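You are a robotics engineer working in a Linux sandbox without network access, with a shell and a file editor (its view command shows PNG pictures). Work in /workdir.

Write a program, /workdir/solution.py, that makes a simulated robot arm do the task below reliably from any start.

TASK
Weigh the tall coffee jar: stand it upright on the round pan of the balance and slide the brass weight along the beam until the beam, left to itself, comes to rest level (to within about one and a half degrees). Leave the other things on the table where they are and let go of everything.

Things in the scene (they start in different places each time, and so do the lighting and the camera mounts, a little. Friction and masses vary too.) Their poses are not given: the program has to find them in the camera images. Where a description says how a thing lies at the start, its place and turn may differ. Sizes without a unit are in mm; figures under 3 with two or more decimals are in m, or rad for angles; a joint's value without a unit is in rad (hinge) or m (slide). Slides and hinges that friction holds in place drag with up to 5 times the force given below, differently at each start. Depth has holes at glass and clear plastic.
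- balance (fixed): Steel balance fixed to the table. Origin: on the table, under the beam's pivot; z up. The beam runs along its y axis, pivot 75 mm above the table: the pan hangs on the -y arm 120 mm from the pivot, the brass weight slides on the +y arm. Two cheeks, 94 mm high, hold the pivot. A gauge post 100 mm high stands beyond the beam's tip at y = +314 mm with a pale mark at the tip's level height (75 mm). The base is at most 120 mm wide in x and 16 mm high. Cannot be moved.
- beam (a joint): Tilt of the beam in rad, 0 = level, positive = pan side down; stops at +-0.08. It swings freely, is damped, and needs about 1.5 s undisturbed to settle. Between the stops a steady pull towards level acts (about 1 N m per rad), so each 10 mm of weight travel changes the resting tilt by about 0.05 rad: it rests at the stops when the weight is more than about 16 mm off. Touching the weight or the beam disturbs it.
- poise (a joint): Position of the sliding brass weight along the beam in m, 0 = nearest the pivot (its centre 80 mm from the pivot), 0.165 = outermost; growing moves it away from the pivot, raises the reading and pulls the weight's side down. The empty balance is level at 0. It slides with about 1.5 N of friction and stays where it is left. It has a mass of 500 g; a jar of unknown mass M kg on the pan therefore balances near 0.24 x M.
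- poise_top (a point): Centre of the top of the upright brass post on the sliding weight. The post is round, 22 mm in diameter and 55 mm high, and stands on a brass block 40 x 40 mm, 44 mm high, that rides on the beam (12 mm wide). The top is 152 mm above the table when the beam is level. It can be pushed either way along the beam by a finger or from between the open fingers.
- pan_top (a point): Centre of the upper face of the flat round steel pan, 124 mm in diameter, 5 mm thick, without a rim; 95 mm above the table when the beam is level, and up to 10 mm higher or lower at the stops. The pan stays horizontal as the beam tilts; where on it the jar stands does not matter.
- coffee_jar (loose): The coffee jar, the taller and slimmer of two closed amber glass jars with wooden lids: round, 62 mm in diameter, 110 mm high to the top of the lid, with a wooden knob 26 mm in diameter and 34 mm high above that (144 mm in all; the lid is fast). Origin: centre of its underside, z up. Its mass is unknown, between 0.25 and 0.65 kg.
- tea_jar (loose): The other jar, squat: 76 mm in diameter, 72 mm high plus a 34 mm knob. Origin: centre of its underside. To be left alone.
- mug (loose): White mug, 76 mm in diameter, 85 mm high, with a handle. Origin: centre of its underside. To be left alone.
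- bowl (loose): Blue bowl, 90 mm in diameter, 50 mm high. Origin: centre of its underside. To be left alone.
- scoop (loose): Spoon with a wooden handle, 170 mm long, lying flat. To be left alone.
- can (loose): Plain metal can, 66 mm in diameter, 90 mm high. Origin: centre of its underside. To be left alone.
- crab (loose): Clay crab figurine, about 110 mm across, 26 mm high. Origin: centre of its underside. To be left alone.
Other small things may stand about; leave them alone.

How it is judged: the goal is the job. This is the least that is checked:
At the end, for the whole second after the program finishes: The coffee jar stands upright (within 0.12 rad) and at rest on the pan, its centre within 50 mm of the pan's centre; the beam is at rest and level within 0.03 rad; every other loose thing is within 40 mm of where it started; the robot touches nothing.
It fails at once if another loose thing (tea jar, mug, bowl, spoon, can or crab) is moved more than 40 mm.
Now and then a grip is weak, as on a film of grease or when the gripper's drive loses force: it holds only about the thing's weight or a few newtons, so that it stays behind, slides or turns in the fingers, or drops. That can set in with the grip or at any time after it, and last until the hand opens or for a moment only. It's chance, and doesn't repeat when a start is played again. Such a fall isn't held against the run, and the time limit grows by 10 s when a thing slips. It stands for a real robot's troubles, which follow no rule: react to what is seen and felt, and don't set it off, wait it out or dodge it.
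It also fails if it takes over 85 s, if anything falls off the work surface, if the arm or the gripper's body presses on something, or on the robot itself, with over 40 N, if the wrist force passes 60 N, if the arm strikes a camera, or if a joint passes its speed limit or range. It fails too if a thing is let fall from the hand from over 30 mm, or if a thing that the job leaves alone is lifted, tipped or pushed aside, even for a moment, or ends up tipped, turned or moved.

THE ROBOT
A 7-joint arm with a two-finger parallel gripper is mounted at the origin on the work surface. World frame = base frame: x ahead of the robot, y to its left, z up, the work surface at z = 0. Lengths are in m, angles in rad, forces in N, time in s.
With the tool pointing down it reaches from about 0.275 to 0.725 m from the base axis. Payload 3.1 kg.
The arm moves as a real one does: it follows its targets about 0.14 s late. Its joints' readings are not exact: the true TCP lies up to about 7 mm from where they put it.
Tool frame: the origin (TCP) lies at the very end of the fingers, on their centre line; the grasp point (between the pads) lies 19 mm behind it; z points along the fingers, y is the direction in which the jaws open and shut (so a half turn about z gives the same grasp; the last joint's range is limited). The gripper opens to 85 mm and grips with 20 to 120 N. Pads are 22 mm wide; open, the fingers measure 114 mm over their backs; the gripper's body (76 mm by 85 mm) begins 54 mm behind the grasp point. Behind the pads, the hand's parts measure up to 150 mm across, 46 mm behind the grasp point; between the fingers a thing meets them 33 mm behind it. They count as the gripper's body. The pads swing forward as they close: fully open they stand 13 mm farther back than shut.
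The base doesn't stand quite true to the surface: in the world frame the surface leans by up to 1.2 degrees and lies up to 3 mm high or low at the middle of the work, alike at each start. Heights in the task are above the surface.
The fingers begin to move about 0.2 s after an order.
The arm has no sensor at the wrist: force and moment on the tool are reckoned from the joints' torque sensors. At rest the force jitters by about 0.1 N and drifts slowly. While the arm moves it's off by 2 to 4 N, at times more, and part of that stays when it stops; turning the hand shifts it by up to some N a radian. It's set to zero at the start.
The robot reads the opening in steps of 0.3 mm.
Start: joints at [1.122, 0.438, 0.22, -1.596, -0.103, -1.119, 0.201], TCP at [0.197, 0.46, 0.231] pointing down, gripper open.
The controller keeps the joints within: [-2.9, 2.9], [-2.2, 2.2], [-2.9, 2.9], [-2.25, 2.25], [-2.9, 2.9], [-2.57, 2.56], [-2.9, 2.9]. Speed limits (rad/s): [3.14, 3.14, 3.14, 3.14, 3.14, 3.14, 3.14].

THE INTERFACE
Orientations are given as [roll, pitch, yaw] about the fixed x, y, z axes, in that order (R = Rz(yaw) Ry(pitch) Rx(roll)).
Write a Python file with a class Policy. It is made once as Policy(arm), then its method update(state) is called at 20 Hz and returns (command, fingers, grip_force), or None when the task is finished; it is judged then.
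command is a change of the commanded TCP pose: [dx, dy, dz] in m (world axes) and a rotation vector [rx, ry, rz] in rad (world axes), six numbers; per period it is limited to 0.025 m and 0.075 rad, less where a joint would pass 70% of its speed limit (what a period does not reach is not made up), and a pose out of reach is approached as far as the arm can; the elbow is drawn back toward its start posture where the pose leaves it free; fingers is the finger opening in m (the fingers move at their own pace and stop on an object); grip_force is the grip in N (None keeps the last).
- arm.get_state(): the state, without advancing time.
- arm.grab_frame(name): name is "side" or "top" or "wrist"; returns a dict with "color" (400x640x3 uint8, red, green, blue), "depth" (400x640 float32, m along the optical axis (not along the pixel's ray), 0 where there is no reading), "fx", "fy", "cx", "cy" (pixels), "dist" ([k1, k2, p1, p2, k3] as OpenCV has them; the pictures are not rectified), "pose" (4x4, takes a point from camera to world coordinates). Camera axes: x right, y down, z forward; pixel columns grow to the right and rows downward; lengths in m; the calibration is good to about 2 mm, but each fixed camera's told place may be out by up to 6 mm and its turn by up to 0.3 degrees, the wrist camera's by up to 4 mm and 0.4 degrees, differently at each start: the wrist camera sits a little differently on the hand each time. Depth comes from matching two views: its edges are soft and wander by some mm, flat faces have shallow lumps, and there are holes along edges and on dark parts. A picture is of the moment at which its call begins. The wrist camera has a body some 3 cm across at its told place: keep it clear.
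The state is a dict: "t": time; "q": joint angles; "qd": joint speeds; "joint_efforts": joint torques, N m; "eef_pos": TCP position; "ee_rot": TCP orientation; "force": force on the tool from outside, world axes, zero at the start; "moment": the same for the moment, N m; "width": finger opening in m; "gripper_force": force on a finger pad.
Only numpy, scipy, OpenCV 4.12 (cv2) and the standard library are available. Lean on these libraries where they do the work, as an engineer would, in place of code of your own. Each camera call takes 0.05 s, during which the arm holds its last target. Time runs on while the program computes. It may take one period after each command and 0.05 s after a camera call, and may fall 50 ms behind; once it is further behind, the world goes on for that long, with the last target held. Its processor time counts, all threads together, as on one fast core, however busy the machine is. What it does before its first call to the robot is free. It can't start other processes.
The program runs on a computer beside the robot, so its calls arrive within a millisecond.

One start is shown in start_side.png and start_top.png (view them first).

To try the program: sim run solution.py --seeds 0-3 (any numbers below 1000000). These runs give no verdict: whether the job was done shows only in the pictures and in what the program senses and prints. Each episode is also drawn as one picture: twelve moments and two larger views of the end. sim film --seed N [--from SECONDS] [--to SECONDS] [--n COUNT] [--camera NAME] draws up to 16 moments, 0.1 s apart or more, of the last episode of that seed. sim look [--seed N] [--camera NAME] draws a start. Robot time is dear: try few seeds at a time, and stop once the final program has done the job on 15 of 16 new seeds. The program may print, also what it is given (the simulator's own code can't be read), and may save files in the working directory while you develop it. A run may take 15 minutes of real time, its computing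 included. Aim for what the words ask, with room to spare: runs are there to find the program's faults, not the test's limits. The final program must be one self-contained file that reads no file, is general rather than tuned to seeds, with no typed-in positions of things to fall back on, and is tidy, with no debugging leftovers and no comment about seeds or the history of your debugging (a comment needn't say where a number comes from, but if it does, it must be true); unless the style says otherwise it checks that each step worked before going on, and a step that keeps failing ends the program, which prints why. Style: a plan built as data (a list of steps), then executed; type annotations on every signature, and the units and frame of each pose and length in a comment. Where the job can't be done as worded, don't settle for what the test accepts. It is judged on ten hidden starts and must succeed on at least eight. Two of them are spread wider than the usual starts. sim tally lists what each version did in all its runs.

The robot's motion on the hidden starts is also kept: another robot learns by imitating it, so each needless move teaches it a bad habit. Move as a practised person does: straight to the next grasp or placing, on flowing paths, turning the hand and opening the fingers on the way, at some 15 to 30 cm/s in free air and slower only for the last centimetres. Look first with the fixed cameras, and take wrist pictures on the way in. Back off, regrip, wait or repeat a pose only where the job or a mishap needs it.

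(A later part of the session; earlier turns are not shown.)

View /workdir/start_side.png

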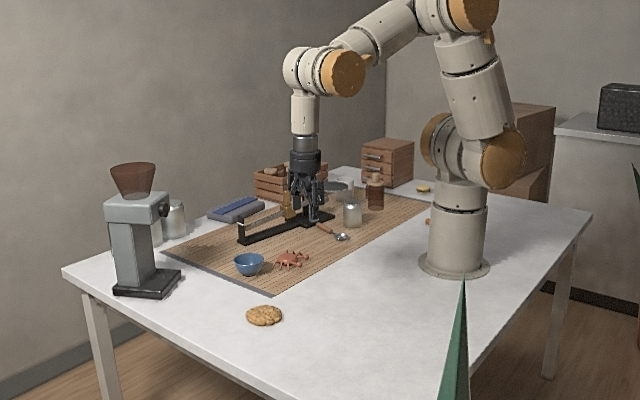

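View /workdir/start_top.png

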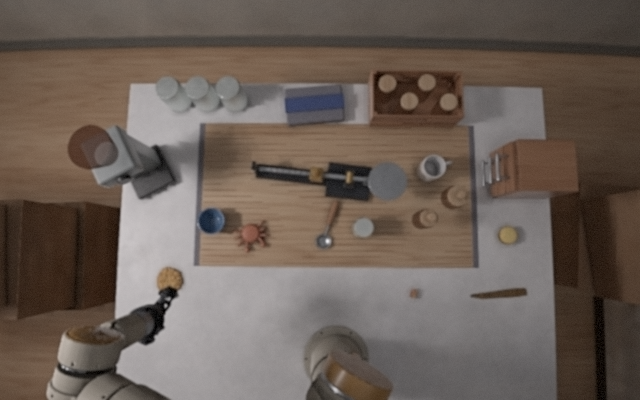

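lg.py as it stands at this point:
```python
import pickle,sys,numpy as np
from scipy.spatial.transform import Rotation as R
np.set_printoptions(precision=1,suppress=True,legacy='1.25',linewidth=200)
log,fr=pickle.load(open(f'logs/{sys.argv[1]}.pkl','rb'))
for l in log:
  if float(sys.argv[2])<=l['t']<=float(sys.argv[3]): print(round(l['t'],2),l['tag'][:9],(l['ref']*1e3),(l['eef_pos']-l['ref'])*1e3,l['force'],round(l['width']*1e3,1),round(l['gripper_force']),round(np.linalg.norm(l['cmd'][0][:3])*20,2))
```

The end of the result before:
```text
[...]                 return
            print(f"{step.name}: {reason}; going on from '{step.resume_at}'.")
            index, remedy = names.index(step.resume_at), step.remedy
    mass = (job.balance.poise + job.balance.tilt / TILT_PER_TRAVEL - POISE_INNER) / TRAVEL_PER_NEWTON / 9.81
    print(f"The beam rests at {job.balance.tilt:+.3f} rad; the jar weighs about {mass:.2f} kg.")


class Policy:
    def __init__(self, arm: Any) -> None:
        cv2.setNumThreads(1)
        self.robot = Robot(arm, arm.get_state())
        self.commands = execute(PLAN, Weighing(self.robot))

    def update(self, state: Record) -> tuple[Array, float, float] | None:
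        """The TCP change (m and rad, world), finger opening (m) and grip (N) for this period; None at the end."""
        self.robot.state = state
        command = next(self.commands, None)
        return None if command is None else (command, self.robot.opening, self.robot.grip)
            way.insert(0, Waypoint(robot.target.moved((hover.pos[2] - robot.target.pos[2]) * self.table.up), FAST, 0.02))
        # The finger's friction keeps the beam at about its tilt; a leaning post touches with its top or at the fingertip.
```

```bash
cd /workdir; python3 lg.py 1799221807.710 3.9 8.3; echo; python3 lg.py 1799221807.906 4.4 7.0; sim film --seed 19 --from 4.3 --to 5.7 --n 12 --camera wrist
```

```text
3.94 reach the [ 347.7 -255.3  148.4] [ 0.7 -3.3 38.3] [ 4.1 -2.3  2.6] 45.9 0 0.15
3.99 reach the [ 347.6 -255.3  140.9] [ 0.  -3.9 35.7] [ 3.7 -1.2  0.9] 45.9 0 0.15
4.04 reach the [ 347.5 -255.3  133.6] [-0.8 -3.6 33.3] [ 2.9 -0.5 -0.4] 45.9 0 0.15
4.09 reach the [ 347.4 -255.4  127.6] [-1.1 -3.5 30.6] [ 2.9  0.4 -0.8] 45.9 0 0.12
4.14 reach the [ 347.3 -255.4  123.5] [-1.  -3.5 26.9] [ 1.6 -1.8  0.2] 45.9 0 0.08
4.19 reach the [ 347.3 -255.4  121.4] [-0.8 -3.6 21.7] [ 2.7 -1.1  1.1] 45.9 0 0.04
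4.24 reach the [ 347.3 -255.4  120.2] [-0.9 -3.3 16.2] [ 3.3 -0.4  2.1] 45.9 0 0.02
4.29 reach the [ 347.3 -255.4  120.2] [-1.1 -2.9 10.8] [ 2.5 -0.9  1.8] 45.9 0 0.0
4.34 grip the  [ 347.3 -255.4  120.2] [-1.  -2.1  6.9] [ 2.9 -0.9  1.8] 45.9 0 0.0
4.39 grip the  [ 347.3 -255.4  120.2] [-0.7 -1.4  4.2] [ 3.1 -0.8  2.7] 45.9 0 0.0
4.44 grip the  [ 347.3 -255.4  120.2] [-0.3 -1.3  2.9] [ 2.8 -1.3  2.6] 45.9 0 0.0
4.49 grip the  [ 347.3 -255.4  120.2] [ 0.  -1.3  2.4] [ 2.5 -1.5  2.9] 45.9 0 0.0
4.54 grip the  [ 347.3 -255.4  120.2] [ 0.2 -1.3  1.9] [ 2.9 -1.1  2.9] 45.9 0 0.0
4.59 grip the  [ 347.3 -255.4  120.2] [ 0.1 -1.   1.2] [ 2.5 -1.2  3.1] 40.0 0 0.0
4.64 grip the  [ 347.3 -255.4  120.2] [-0.1 -0.7  0.7] [ 1.8 -1.8  2.9] 32.6 0 0.0
4.69 grip the  [ 347.3 -255.4  120.2] [-0.3 -0.3  0.1] [ 2.   0.2 10.6] 25.3 15 0.0
4.74 carry the [ 347.3 -255.4  121.5] [-0.2 -0.6 -1.1] [ 1.   1.5 20. ] 24.6 44 0.03
4.79 carry the [ 347.2 -256.1  120.3] [0. 0. 0.] [ 0.5  3.1 29.9] 24.6 45 0.03
4.84 carry the [ 347.2 -256.1  121.7] [ 0.  -0.1 -1.3] [ 0.5  3.  27.6] 24.6 45 0.03
4.89 carry the [ 347.2 -256.1  123.9] [ 0.  -0.1 -3.5] [ 0.8  2.3 22.6] 24.6 45 0.04
4.94 carry the [ 347.2 -256.1  128.2] [-0.  -0.2 -7.8] [ 1.   2.2 21.1] 24.6 45 0.09
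4.99 carry the [ 347.2 -256.1  134.3] [  0.   -0.5 -13.9] [ 1.3 -0.1  8.6] 24.6 44 0.12
5.04 carry the [ 347.2 -256.1  142.2] [ -0.   -0.5 -21.3] [ 1.6 -1.9 -4.8] 24.6 44 0.16
5.09 carry the [ 347.2 -256.1  151.8] [ -0.8   0.  -28.4] [ 2.7 -1.4 -3.8] 24.6 44 0.19
5.14 carry the [ 347.2 -256.1  163.2] [ -3.2   1.4 -35.3] [ 1.2  0.  -5.4] 24.6 44 0.23
5.19 carry the [ 347.2 -256.1  176.1] [ -5.    2.3 -41.6] [-0.8  0.2 -4.9] 24.6 44 0.26
5.24 carry the [ 347.2 -256.1  189.1] [ -4.6   2.  -45.9] [ 0.7 -1.8 -6.2] 24.6 44 0.26
5.29 carry the [ 345.3 -255.4  171.4] [ -1.9   0.7 -17.7] [ 0.6 -1.2 -1.2] 26.5 0 0.36
5.34 carry the [ 343.5 -254.7  153.7] [ 0.7 -0.5 12. ] [0.5 0.1 0.4] 26.5 0 0.36
5.39 carry the [ 344.2 -254.9  152.7] [ 2.7 -2.3 23.3] [1.3 0.3 6.9] 26.5 0 0.02
5.44 carry the [ 345.6 -255.3  151. ] [ 3.7 -3.5 25.7] [ 2.3 -1.   6.8] 26.5 0 0.05
5.49 carry the [ 347.5 -256.   148.4] [ 0.8 -2.  19.9] [ 2.3 -2.3  0.9] 26.5 0 0.07
5.54 carry the [ 347.6 -256.   146.4] [-2.4  0.  14.2] [-0.2 -0.3 -1.3] 26.5 0 0.04
5.59 carry the [ 347.5 -256.   144.9] [-3.5  1.  10.4] [-0.4 -0.4  1. ] 26.5 0 0.03
5.64 carry the [ 347.5 -256.   143.4] [-2.1  0.4  8.3] [ 2.1 -1.   1.4] 26.5 0 0.03
5.69 carry the [ 347.5 -256.   141.9] [-0.1 -0.5  7.5] [ 1.8 -0.2  2.1] 20.6 0 0.03
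5.74 carry the [ 348.2 -256.9  147.5] [0. 0. 0.] [ 2.4 -0.   2.5] 13.2 0 0.11
5.79 carry the [ 348.2 -256.9  147.5] [-0.1  0.1 -1.3] [-1.3 10.4 37.7] 5.9 19 0.0
5.84 carry the [ 348.2 -256.9  147.5] [ 0.4 -0.3 -1.5] [ 3.5  4.5 25.8] 0.3 13 0.0
5.89 carry the [ 348.2 -256.9  147.5] [ 0.7 -0.9 -1.5] [ 2.3  7.  31. ] 0.3 15 0.0
5.94 carry the [ 348.2 -256.9  147.5] [ 0.7 -0.9 -1.5] [ 1.9  6.6 27.2] 0.0 13 0.0
5.99 carry the [ 348.2 -256.9  147.5] [ 0.7 -0.9 -1.5] [ 2.4  6.  24.1] 0.0 11 0.0
6.04 carry the [ 348.2 -256.9  147.5] [ 0.8 -0.9 -1.5] [ 2.1  5.8 20.1] 0.0 9 0.0
6.09 carry the [ 348.2 -256.9  147.5] [ 0.9 -1.  -1.4] [ 1.2  5.5 17. ] 0.0 7 0.0
6.14 carry the [ 348.2 -256.9  147.5] [ 1.  -1.2 -1.4] [ 0.8  3.9 10.4] 0.0 4 0.0
6.19 carry the [ 348.2 -256.9  147.5] [ 1.3 -1.9 -1.3] [ 1.8  2.  10.7] 5.9 4 0.0
6.24 carry the [ 348.2 -256.9  147.5] [ 1.2 -2.2 -1.2] [ 1.6  0.4 10.7] 13.2 4 0.0
6.29 carry the [ 348.2 -256.9  147.5] [ 1.  -2.1 -1.4] [1.6 0.6 6.8] 20.9 2 0.0
6.34 carry the [ 348.2 -256.9  147.5] [ 0.9 -1.9 -1.5] [2.  0.9 7.6] 28.3 3 0.0
6.39 carry the [ 348.8 -258.3  145.8] [0. 0. 0.] [1.7 1.3 3.8] 35.7 1 0.05
6.44 carry the [ 348.8 -258.3  145.8] [-0.3  0.6 -0.3] [2.2 1.7 1.7] 43.4 0 0.0
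6.54 carry the [ 348.8 -258.3  145.8] [-0.2  0.2 -0.4] [2.3 1.3 1.7] 45.9 0 0.0
6.59 carry the [ 348.8 -258.3  145.8] [-0.5 -0.  -0.6] [1.9 1.7 1.4] 45.9 0 0.0
6.64 reach the [ 348.8 -258.3  147.1] [-0.2 -0.5 -1.7] [2.5 1.2 1.8] 45.9 0 0.03
6.74 reach the [ 348.9 -258.3  149.3] [-0.2 -0.5 -3.8] [2.2 1.2 1.6] 45.9 0 0.05
6.79 reach the [ 348.9 -258.3  153.7] [-0.2 -0.4 -8. ] [1.5 1.5 1.1] 45.9 0 0.09
6.84 reach the [ 349.  -258.3  159.8] [ -0.   -0.6 -13.3] [2.4 0.8 0.9] 45.9 0 0.12
6.89 reach the [ 349.1 -258.3  167.7] [ -1.   -0.  -19.7] [ 2.4 -0.2  0.4] 45.9 0 0.16
6.94 reach the [ 349.4 -257.7  168.9] [ -3.2   0.5 -18.4] [ 3.2 -0.6 -1.6] 45.9 0 0.03
7.04 reach the [ 349.7 -256.6  166.2] [-3.3 -0.8 -4.8] [ 2.6 -0.8 -0.6] 45.9 0 0.06
7.09 reach the [ 350.2 -255.5  161.6] [-1.3 -3.3  4.9] [ 4.1 -1.3  2.4] 45.9 0 0.1
7.14 reach the [ 350.3 -254.9  155.1] [-0.3 -4.2 13.5] [ 3.  -1.1  2.3] 45.9 0 0.13
7.19 reach the [ 350.2 -254.9  147.6] [ 0.1 -3.6 20.7] [ 2.4 -1.   0.9] 45.9 0 0.15
7.24 reach the [ 350.1 -254.9  140.1] [ 1.  -3.6 27. ] [ 2.3 -0.8  2.2] 45.9 0 0.15
7.29 reach the [ 350.1 -255.   132.9] [ 2.6 -4.1 30.6] [ 3.5 -0.2  2.5] 45.9 0 0.15
7.34 reach the [ 350.  -255.   127.2] [ 2.1 -3.4 29. ] [2.7 0.3 1.5] 45.9 0 0.11
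7.39 reach the [ 349.9 -255.   123.2] [ 1.1 -2.6 25.2] [ 3.  -0.5  0.6] 45.9 0 0.08
7.44 reach the [ 349.9 -255.   121.4] [ 0.9 -1.9 19.7] [ 3.8 -1.5  0.4] 45.9 0 0.04
7.49 reach the [ 349.9 -255.   120.4] [ 0.5 -1.5 13.9] [ 2.9 -0.2  1.1] 45.9 0 0.02
7.54 grip the  [ 349.9 -255.   120.4] [ 0.3 -1.1  8.8] [2.  0.2 1.2] 45.9 0 0.0
7.59 grip the  [ 349.9 -255.   120.4] [ 0.3 -0.7  5.2] [ 2.2 -0.5  1.2] 45.9 0 0.0
7.64 grip the  [ 349.9 -255.   120.4] [ 0.3 -0.5  3. ] [ 2.1 -0.5  2.3] 45.9 0 0.0
7.69 grip the  [ 349.9 -255.   120.4] [ 0.5 -0.3  2. ] [ 1.8 -1.3  2.3] 45.9 0 0.0
7.74 grip the  [ 349.9 -255.   120.4] [ 0.9 -0.2  1.8] [ 1.9 -1.2  2.9] 45.9 0 0.0
7.79 grip the  [ 349.9 -255.   120.4] [ 1.  -0.4  1.6] [ 1.5 -1.2  3. ] 40.0 0 0.0
7.84 grip the  [ 349.9 -255.   120.4] [ 0.9 -0.5  1.4] [ 1.2 -0.8  2.6] 32.6 0 0.0
7.89 grip the  [ 349.9 -255.   120.4] [ 0.7 -0.4  1.2] [ 1.4  1.9 11.4] 25.3 15 0.0
7.94 carry the [ 349.9 -255.   121.7] [ 0.9 -0.6 -0. ] [ 1.7  1.5 12.7] 24.6 45 0.03
7.99 carry the [ 349.9 -255.   124. ] [ 1.  -0.7 -2.3] [ 1.6  2.1 15.7] 24.6 45 0.04
8.04 carry the [ 349.9 -255.   128.3] [ 1.  -0.7 -6.6] [ 1.   2.9 18.8] 24.6 46 0.09
8.09 carry the [ 349.9 -255.   134.4] [  1.1  -0.8 -12.7] [ 0.7  3.3 20.3] 24.6 46 0.12
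8.14 carry the [ 349.9 -255.   142.3] [  0.9  -0.7 -20.5] [ 2.9 -1.3  5.2] 24.6 44 0.16
8.19 carry the [ 349.9 -255.   151.9] [ -1.4   0.9 -29.3] [ 3.3 -0.7 -4. ] 24.6 44 0.19
8.24 carry the [ 349.9 -255.   163.3] [ -4.5   2.6 -36.8] [ 0.7  0.6 -5.1] 24.6 44 0.23
8.29 carry the [ 349.9 -255.   176.1] [ -5.2   2.7 -42.8] [ 1.5 -0.4 -5.2] 24.6 44 0.26

4.4 reach the [ 327.8 -295.3  122.2] [ 0.1 -2.1 24.4] [ 0.9 -1.2  0.1] 45.9 0 0.07
4.45 reach the [ 327.8 -295.3  120.7] [ 0.2 -2.  18.8] [ 1.8  0.3 -0.9] 45.9 0 0.03
4.5 reach the [ 327.7 -295.3  119.9] [ 0.1 -1.6 13.2] [ 2.1  0.2 -0.6] 45.9 0 0.02
4.55 grip the  [ 327.7 -295.3  119.9] [-0.2 -1.2  8.2] [ 0.5 -0.  -1.5] 45.9 0 0.0
4.6 grip the  [ 327.7 -295.3  119.9] [-0.4 -1.1  4.9] [ 1.9  0.4 -1.8] 45.9 0 0.0
4.65 grip the  [ 327.7 -295.3  119.9] [-0.3 -1.1  3.1] [ 2.2  0.6 -1.4] 45.9 0 0.0
4.7 grip the  [ 327.7 -295.3  119.9] [-0.  -1.1  2.2] [ 2.2  0.8 -0.9] 45.9 0 0.0
4.75 grip the  [ 327.7 -295.3  119.9] [ 0.3 -1.1  1.8] [ 1.4  0.  -0.6] 45.9 0 0.0
4.8 grip the  [ 327.7 -295.3  119.9] [ 0.2 -1.   1.1] [ 1.4 -0.2 -1. ] 40.0 0 0.0
4.85 grip the  [ 327.7 -295.3  119.9] [-0.1 -0.7  0.4] [ 1.1 -0.1 -1. ] 32.6 0 0.0
4.9 grip the  [ 327.7 -295.3  119.9] [-0.2 -0.3 -0.1] [1.8 1.9 8.7] 25.3 16 0.0
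4.95 carry the [ 327.7 -295.3  121.2] [-0.1 -0.6 -1.3] [ 0.9  2.8 17.6] 24.6 45 0.03
5.0 carry the [ 327.7 -295.3  123.4] [-0.  -0.7 -3.6] [ 1.1  4.2 24.4] 24.6 45 0.04
5.05 carry the [ 327.7 -295.3  127.8] [-0.  -0.7 -7.9] [ 1.   3.2 18.5] 24.6 45 0.09
5.1 carry the [ 327.7 -295.3  133.9] [ -0.   -0.7 -13.9] [0.8 0.2 3.2] 24.6 44 0.12
5.15 carry the [ 327.8 -295.8  120.4] [0. 0. 0.] [ 1.1 -1.  -3.1] 26.5 0 0.27
5.2 carry the [ 327.8 -295.4  120. ] [-0.2 -0.2  3.3] [ 2.1 -2.1 -1. ] 26.5 0 0.01
5.25 carry the [ 327.7 -295.3  119.9] [-0.5 -0.6  6.7] [ 1.6 -0.8  0.4] 26.5 0 0.0
5.3 carry the [ 327.7 -295.3  119.9] [ 0.5 -1.4  6.1] [ 3.7 -3.   0.7] 26.5 0 0.0
5.35 carry the [ 327.7 -295.3  119.9] [ 0.2 -0.9  3.9] [ 2.5 -3.1 -1.1] 26.5 0 0.0
5.4 carry the [ 327.7 -295.3  119.9] [ 0.6 -1.   3.4] [ 3.8 -3.3  0.4] 26.5 0 0.0
5.45 carry the [ 327.7 -295.3  119.9] [ 0.2 -0.7  2.4] [ 2.9 -3.3 -0.2] 26.5 0 0.0
5.5 carry the [ 327.7 -295.3  119.9] [ 0.1 -0.7  1.9] [ 2.8 -3.4 -0.2] 26.5 0 0.0
5.55 carry the [ 327.7 -295.3  119.9] [ 0.4 -1.1  2. ] [ 3.7 -2.8 11.4] 24.6 45 0.0
5.6 carry the [ 327.7 -295.3  119.9] [ 0.4 -1.2  2. ] [ 1.8  0.7 22.2] 24.6 46 0.0
5.65 carry the [ 327.7 -295.3  119.9] [ 0.4 -1.2  2. ] [ 1.   2.2 29.4] 24.6 47 0.0
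5.7 carry the [ 327.7 -295.3  119.9] [-0.  -0.6  0.5] [ 2.7 -2.4 -0.4] 30.5 0 0.0
5.75 carry the [ 327.2 -295.2  119.5] [0. 0. 0.] [ 3.  -2.  -1.5] 37.9 0 0.01
5.8 carry the [ 327.2 -295.2  119.5] [ 0.1 -0.2  0.3] [ 2.6 -2.3 -0.1] 45.0 0 0.0
5.9 carry the [ 327.2 -295.2  119.5] [-0.6  0.1 -1. ] [ 1.6 -1.7 -0.9] 45.9 0 0.0
5.95 carry the [ 327.2 -295.2  119.5] [-0.7  0.  -1.1] [ 1.5 -2.1 -0.4] 45.9 0 0.0
6.0 grip the  [ 327.2 -295.2  119.5] [-1.   0.2 -1.4] [ 1.1 -1.7 -0.8] 45.9 0 0.0
6.1 grip the  [ 327.2 -295.2  119.5] [-0.6 -0.1 -0.7] [ 1.2 -1.6 -0.5] 45.9 0 0.0
6.15 grip the  [ 327.2 -295.2  119.5] [-0.4 -0.2 -0.5] [ 1.4 -2.2 -0.3] 45.9 0 0.0
6.2 grip the  [ 327.2 -295.2  119.5] [-0.3 -0.3 -0.2] [ 1.5 -1.9 -1. ] 45.9 0 0.0
6.25 grip the  [ 327.2 -295.2  119.5] [-0.2 -0.4 -0. ] [ 1.4 -1.8 -1.3] 45.9 0 0.0
6.3 grip the  [ 327.2 -295.2  119.5] [-0.2 -0.4  0.1] [ 1.7 -1.9 -1.3] 40.0 0 0.0
6.35 grip the  [ 327.2 -295.2  119.5] [-0.2 -0.4  0.1] [ 1.5 -1.7 -1. ] 32.6 0 0.0
6.4 grip the  [ 327.2 -295.2  119.5] [-0.2 -0.5  0.2] [ 1.3 -2.7  2.1] 25.3 16 0.0
6.45 carry the [ 327.2 -295.2  120.8] [-0.1 -0.6 -1. ] [ 1.4 -1.9  0. ] 24.6 45 0.03
6.5 carry the [ 327.2 -295.2  123. ] [-0.  -0.6 -3.2] [ 1.6 -2.5 -0.4] 24.6 45 0.04
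6.55 carry the [ 327.2 -295.2  127.4] [-0.1 -0.5 -7.5] [ 1.5 -2.1 -3.3] 24.6 44 0.09
6.6 carry the [ 327.2 -295.2  133.5] [  0.   -0.3 -13.4] [ 0.7 -0.9 -5.4] 24.6 44 0.12
6.65 carry the [ 327.2 -295.2  141.4] [  0.7  -0.7 -19.7] [ 2.9 -2.6 -5.2] 24.6 44 0.16
6.7 carry the [ 327.2 -295.2  151. ] [ -0.5   0.2 -26.5] [ 3.  -2.1 -3.9] 24.6 44 0.19
6.75 carry the [ 327.2 -295.2  162.4] [ -3.2   2.  -33.7] [ 0.4 -0.4 -5.4] 24.6 44 0.23
6.8 carry the [ 327.2 -295.2  175.2] [ -3.7   2.2 -39.8] [ 0.4  0.2 -5.8] 24.6 44 0.26
6.85 carry the [ 327.2 -295.2  188.2] [ -3.    1.6 -44.1] [ 1.2  0.6 -4.9] 24.6 44 0.26
6.9 carry the [ 327.2 -295.2  201.2] [ -2.6   1.4 -46.8] [ 1.6  0.4 -5.3] 24.6 44 0.26
6.95 carry the [ 327.4 -295.   213.9] [ -2.7   1.1 -47.8] [ 1.  -0.5 -4.2] 24.6 44 0.25
7.0 carry the [ 328.4 -293.6  225. ] [ -3.5  -0.5 -46.4] [ 1.5  0.  -3.4] 24.6 44 0.23
picture: /workdir/pics/part_3_19.png
```

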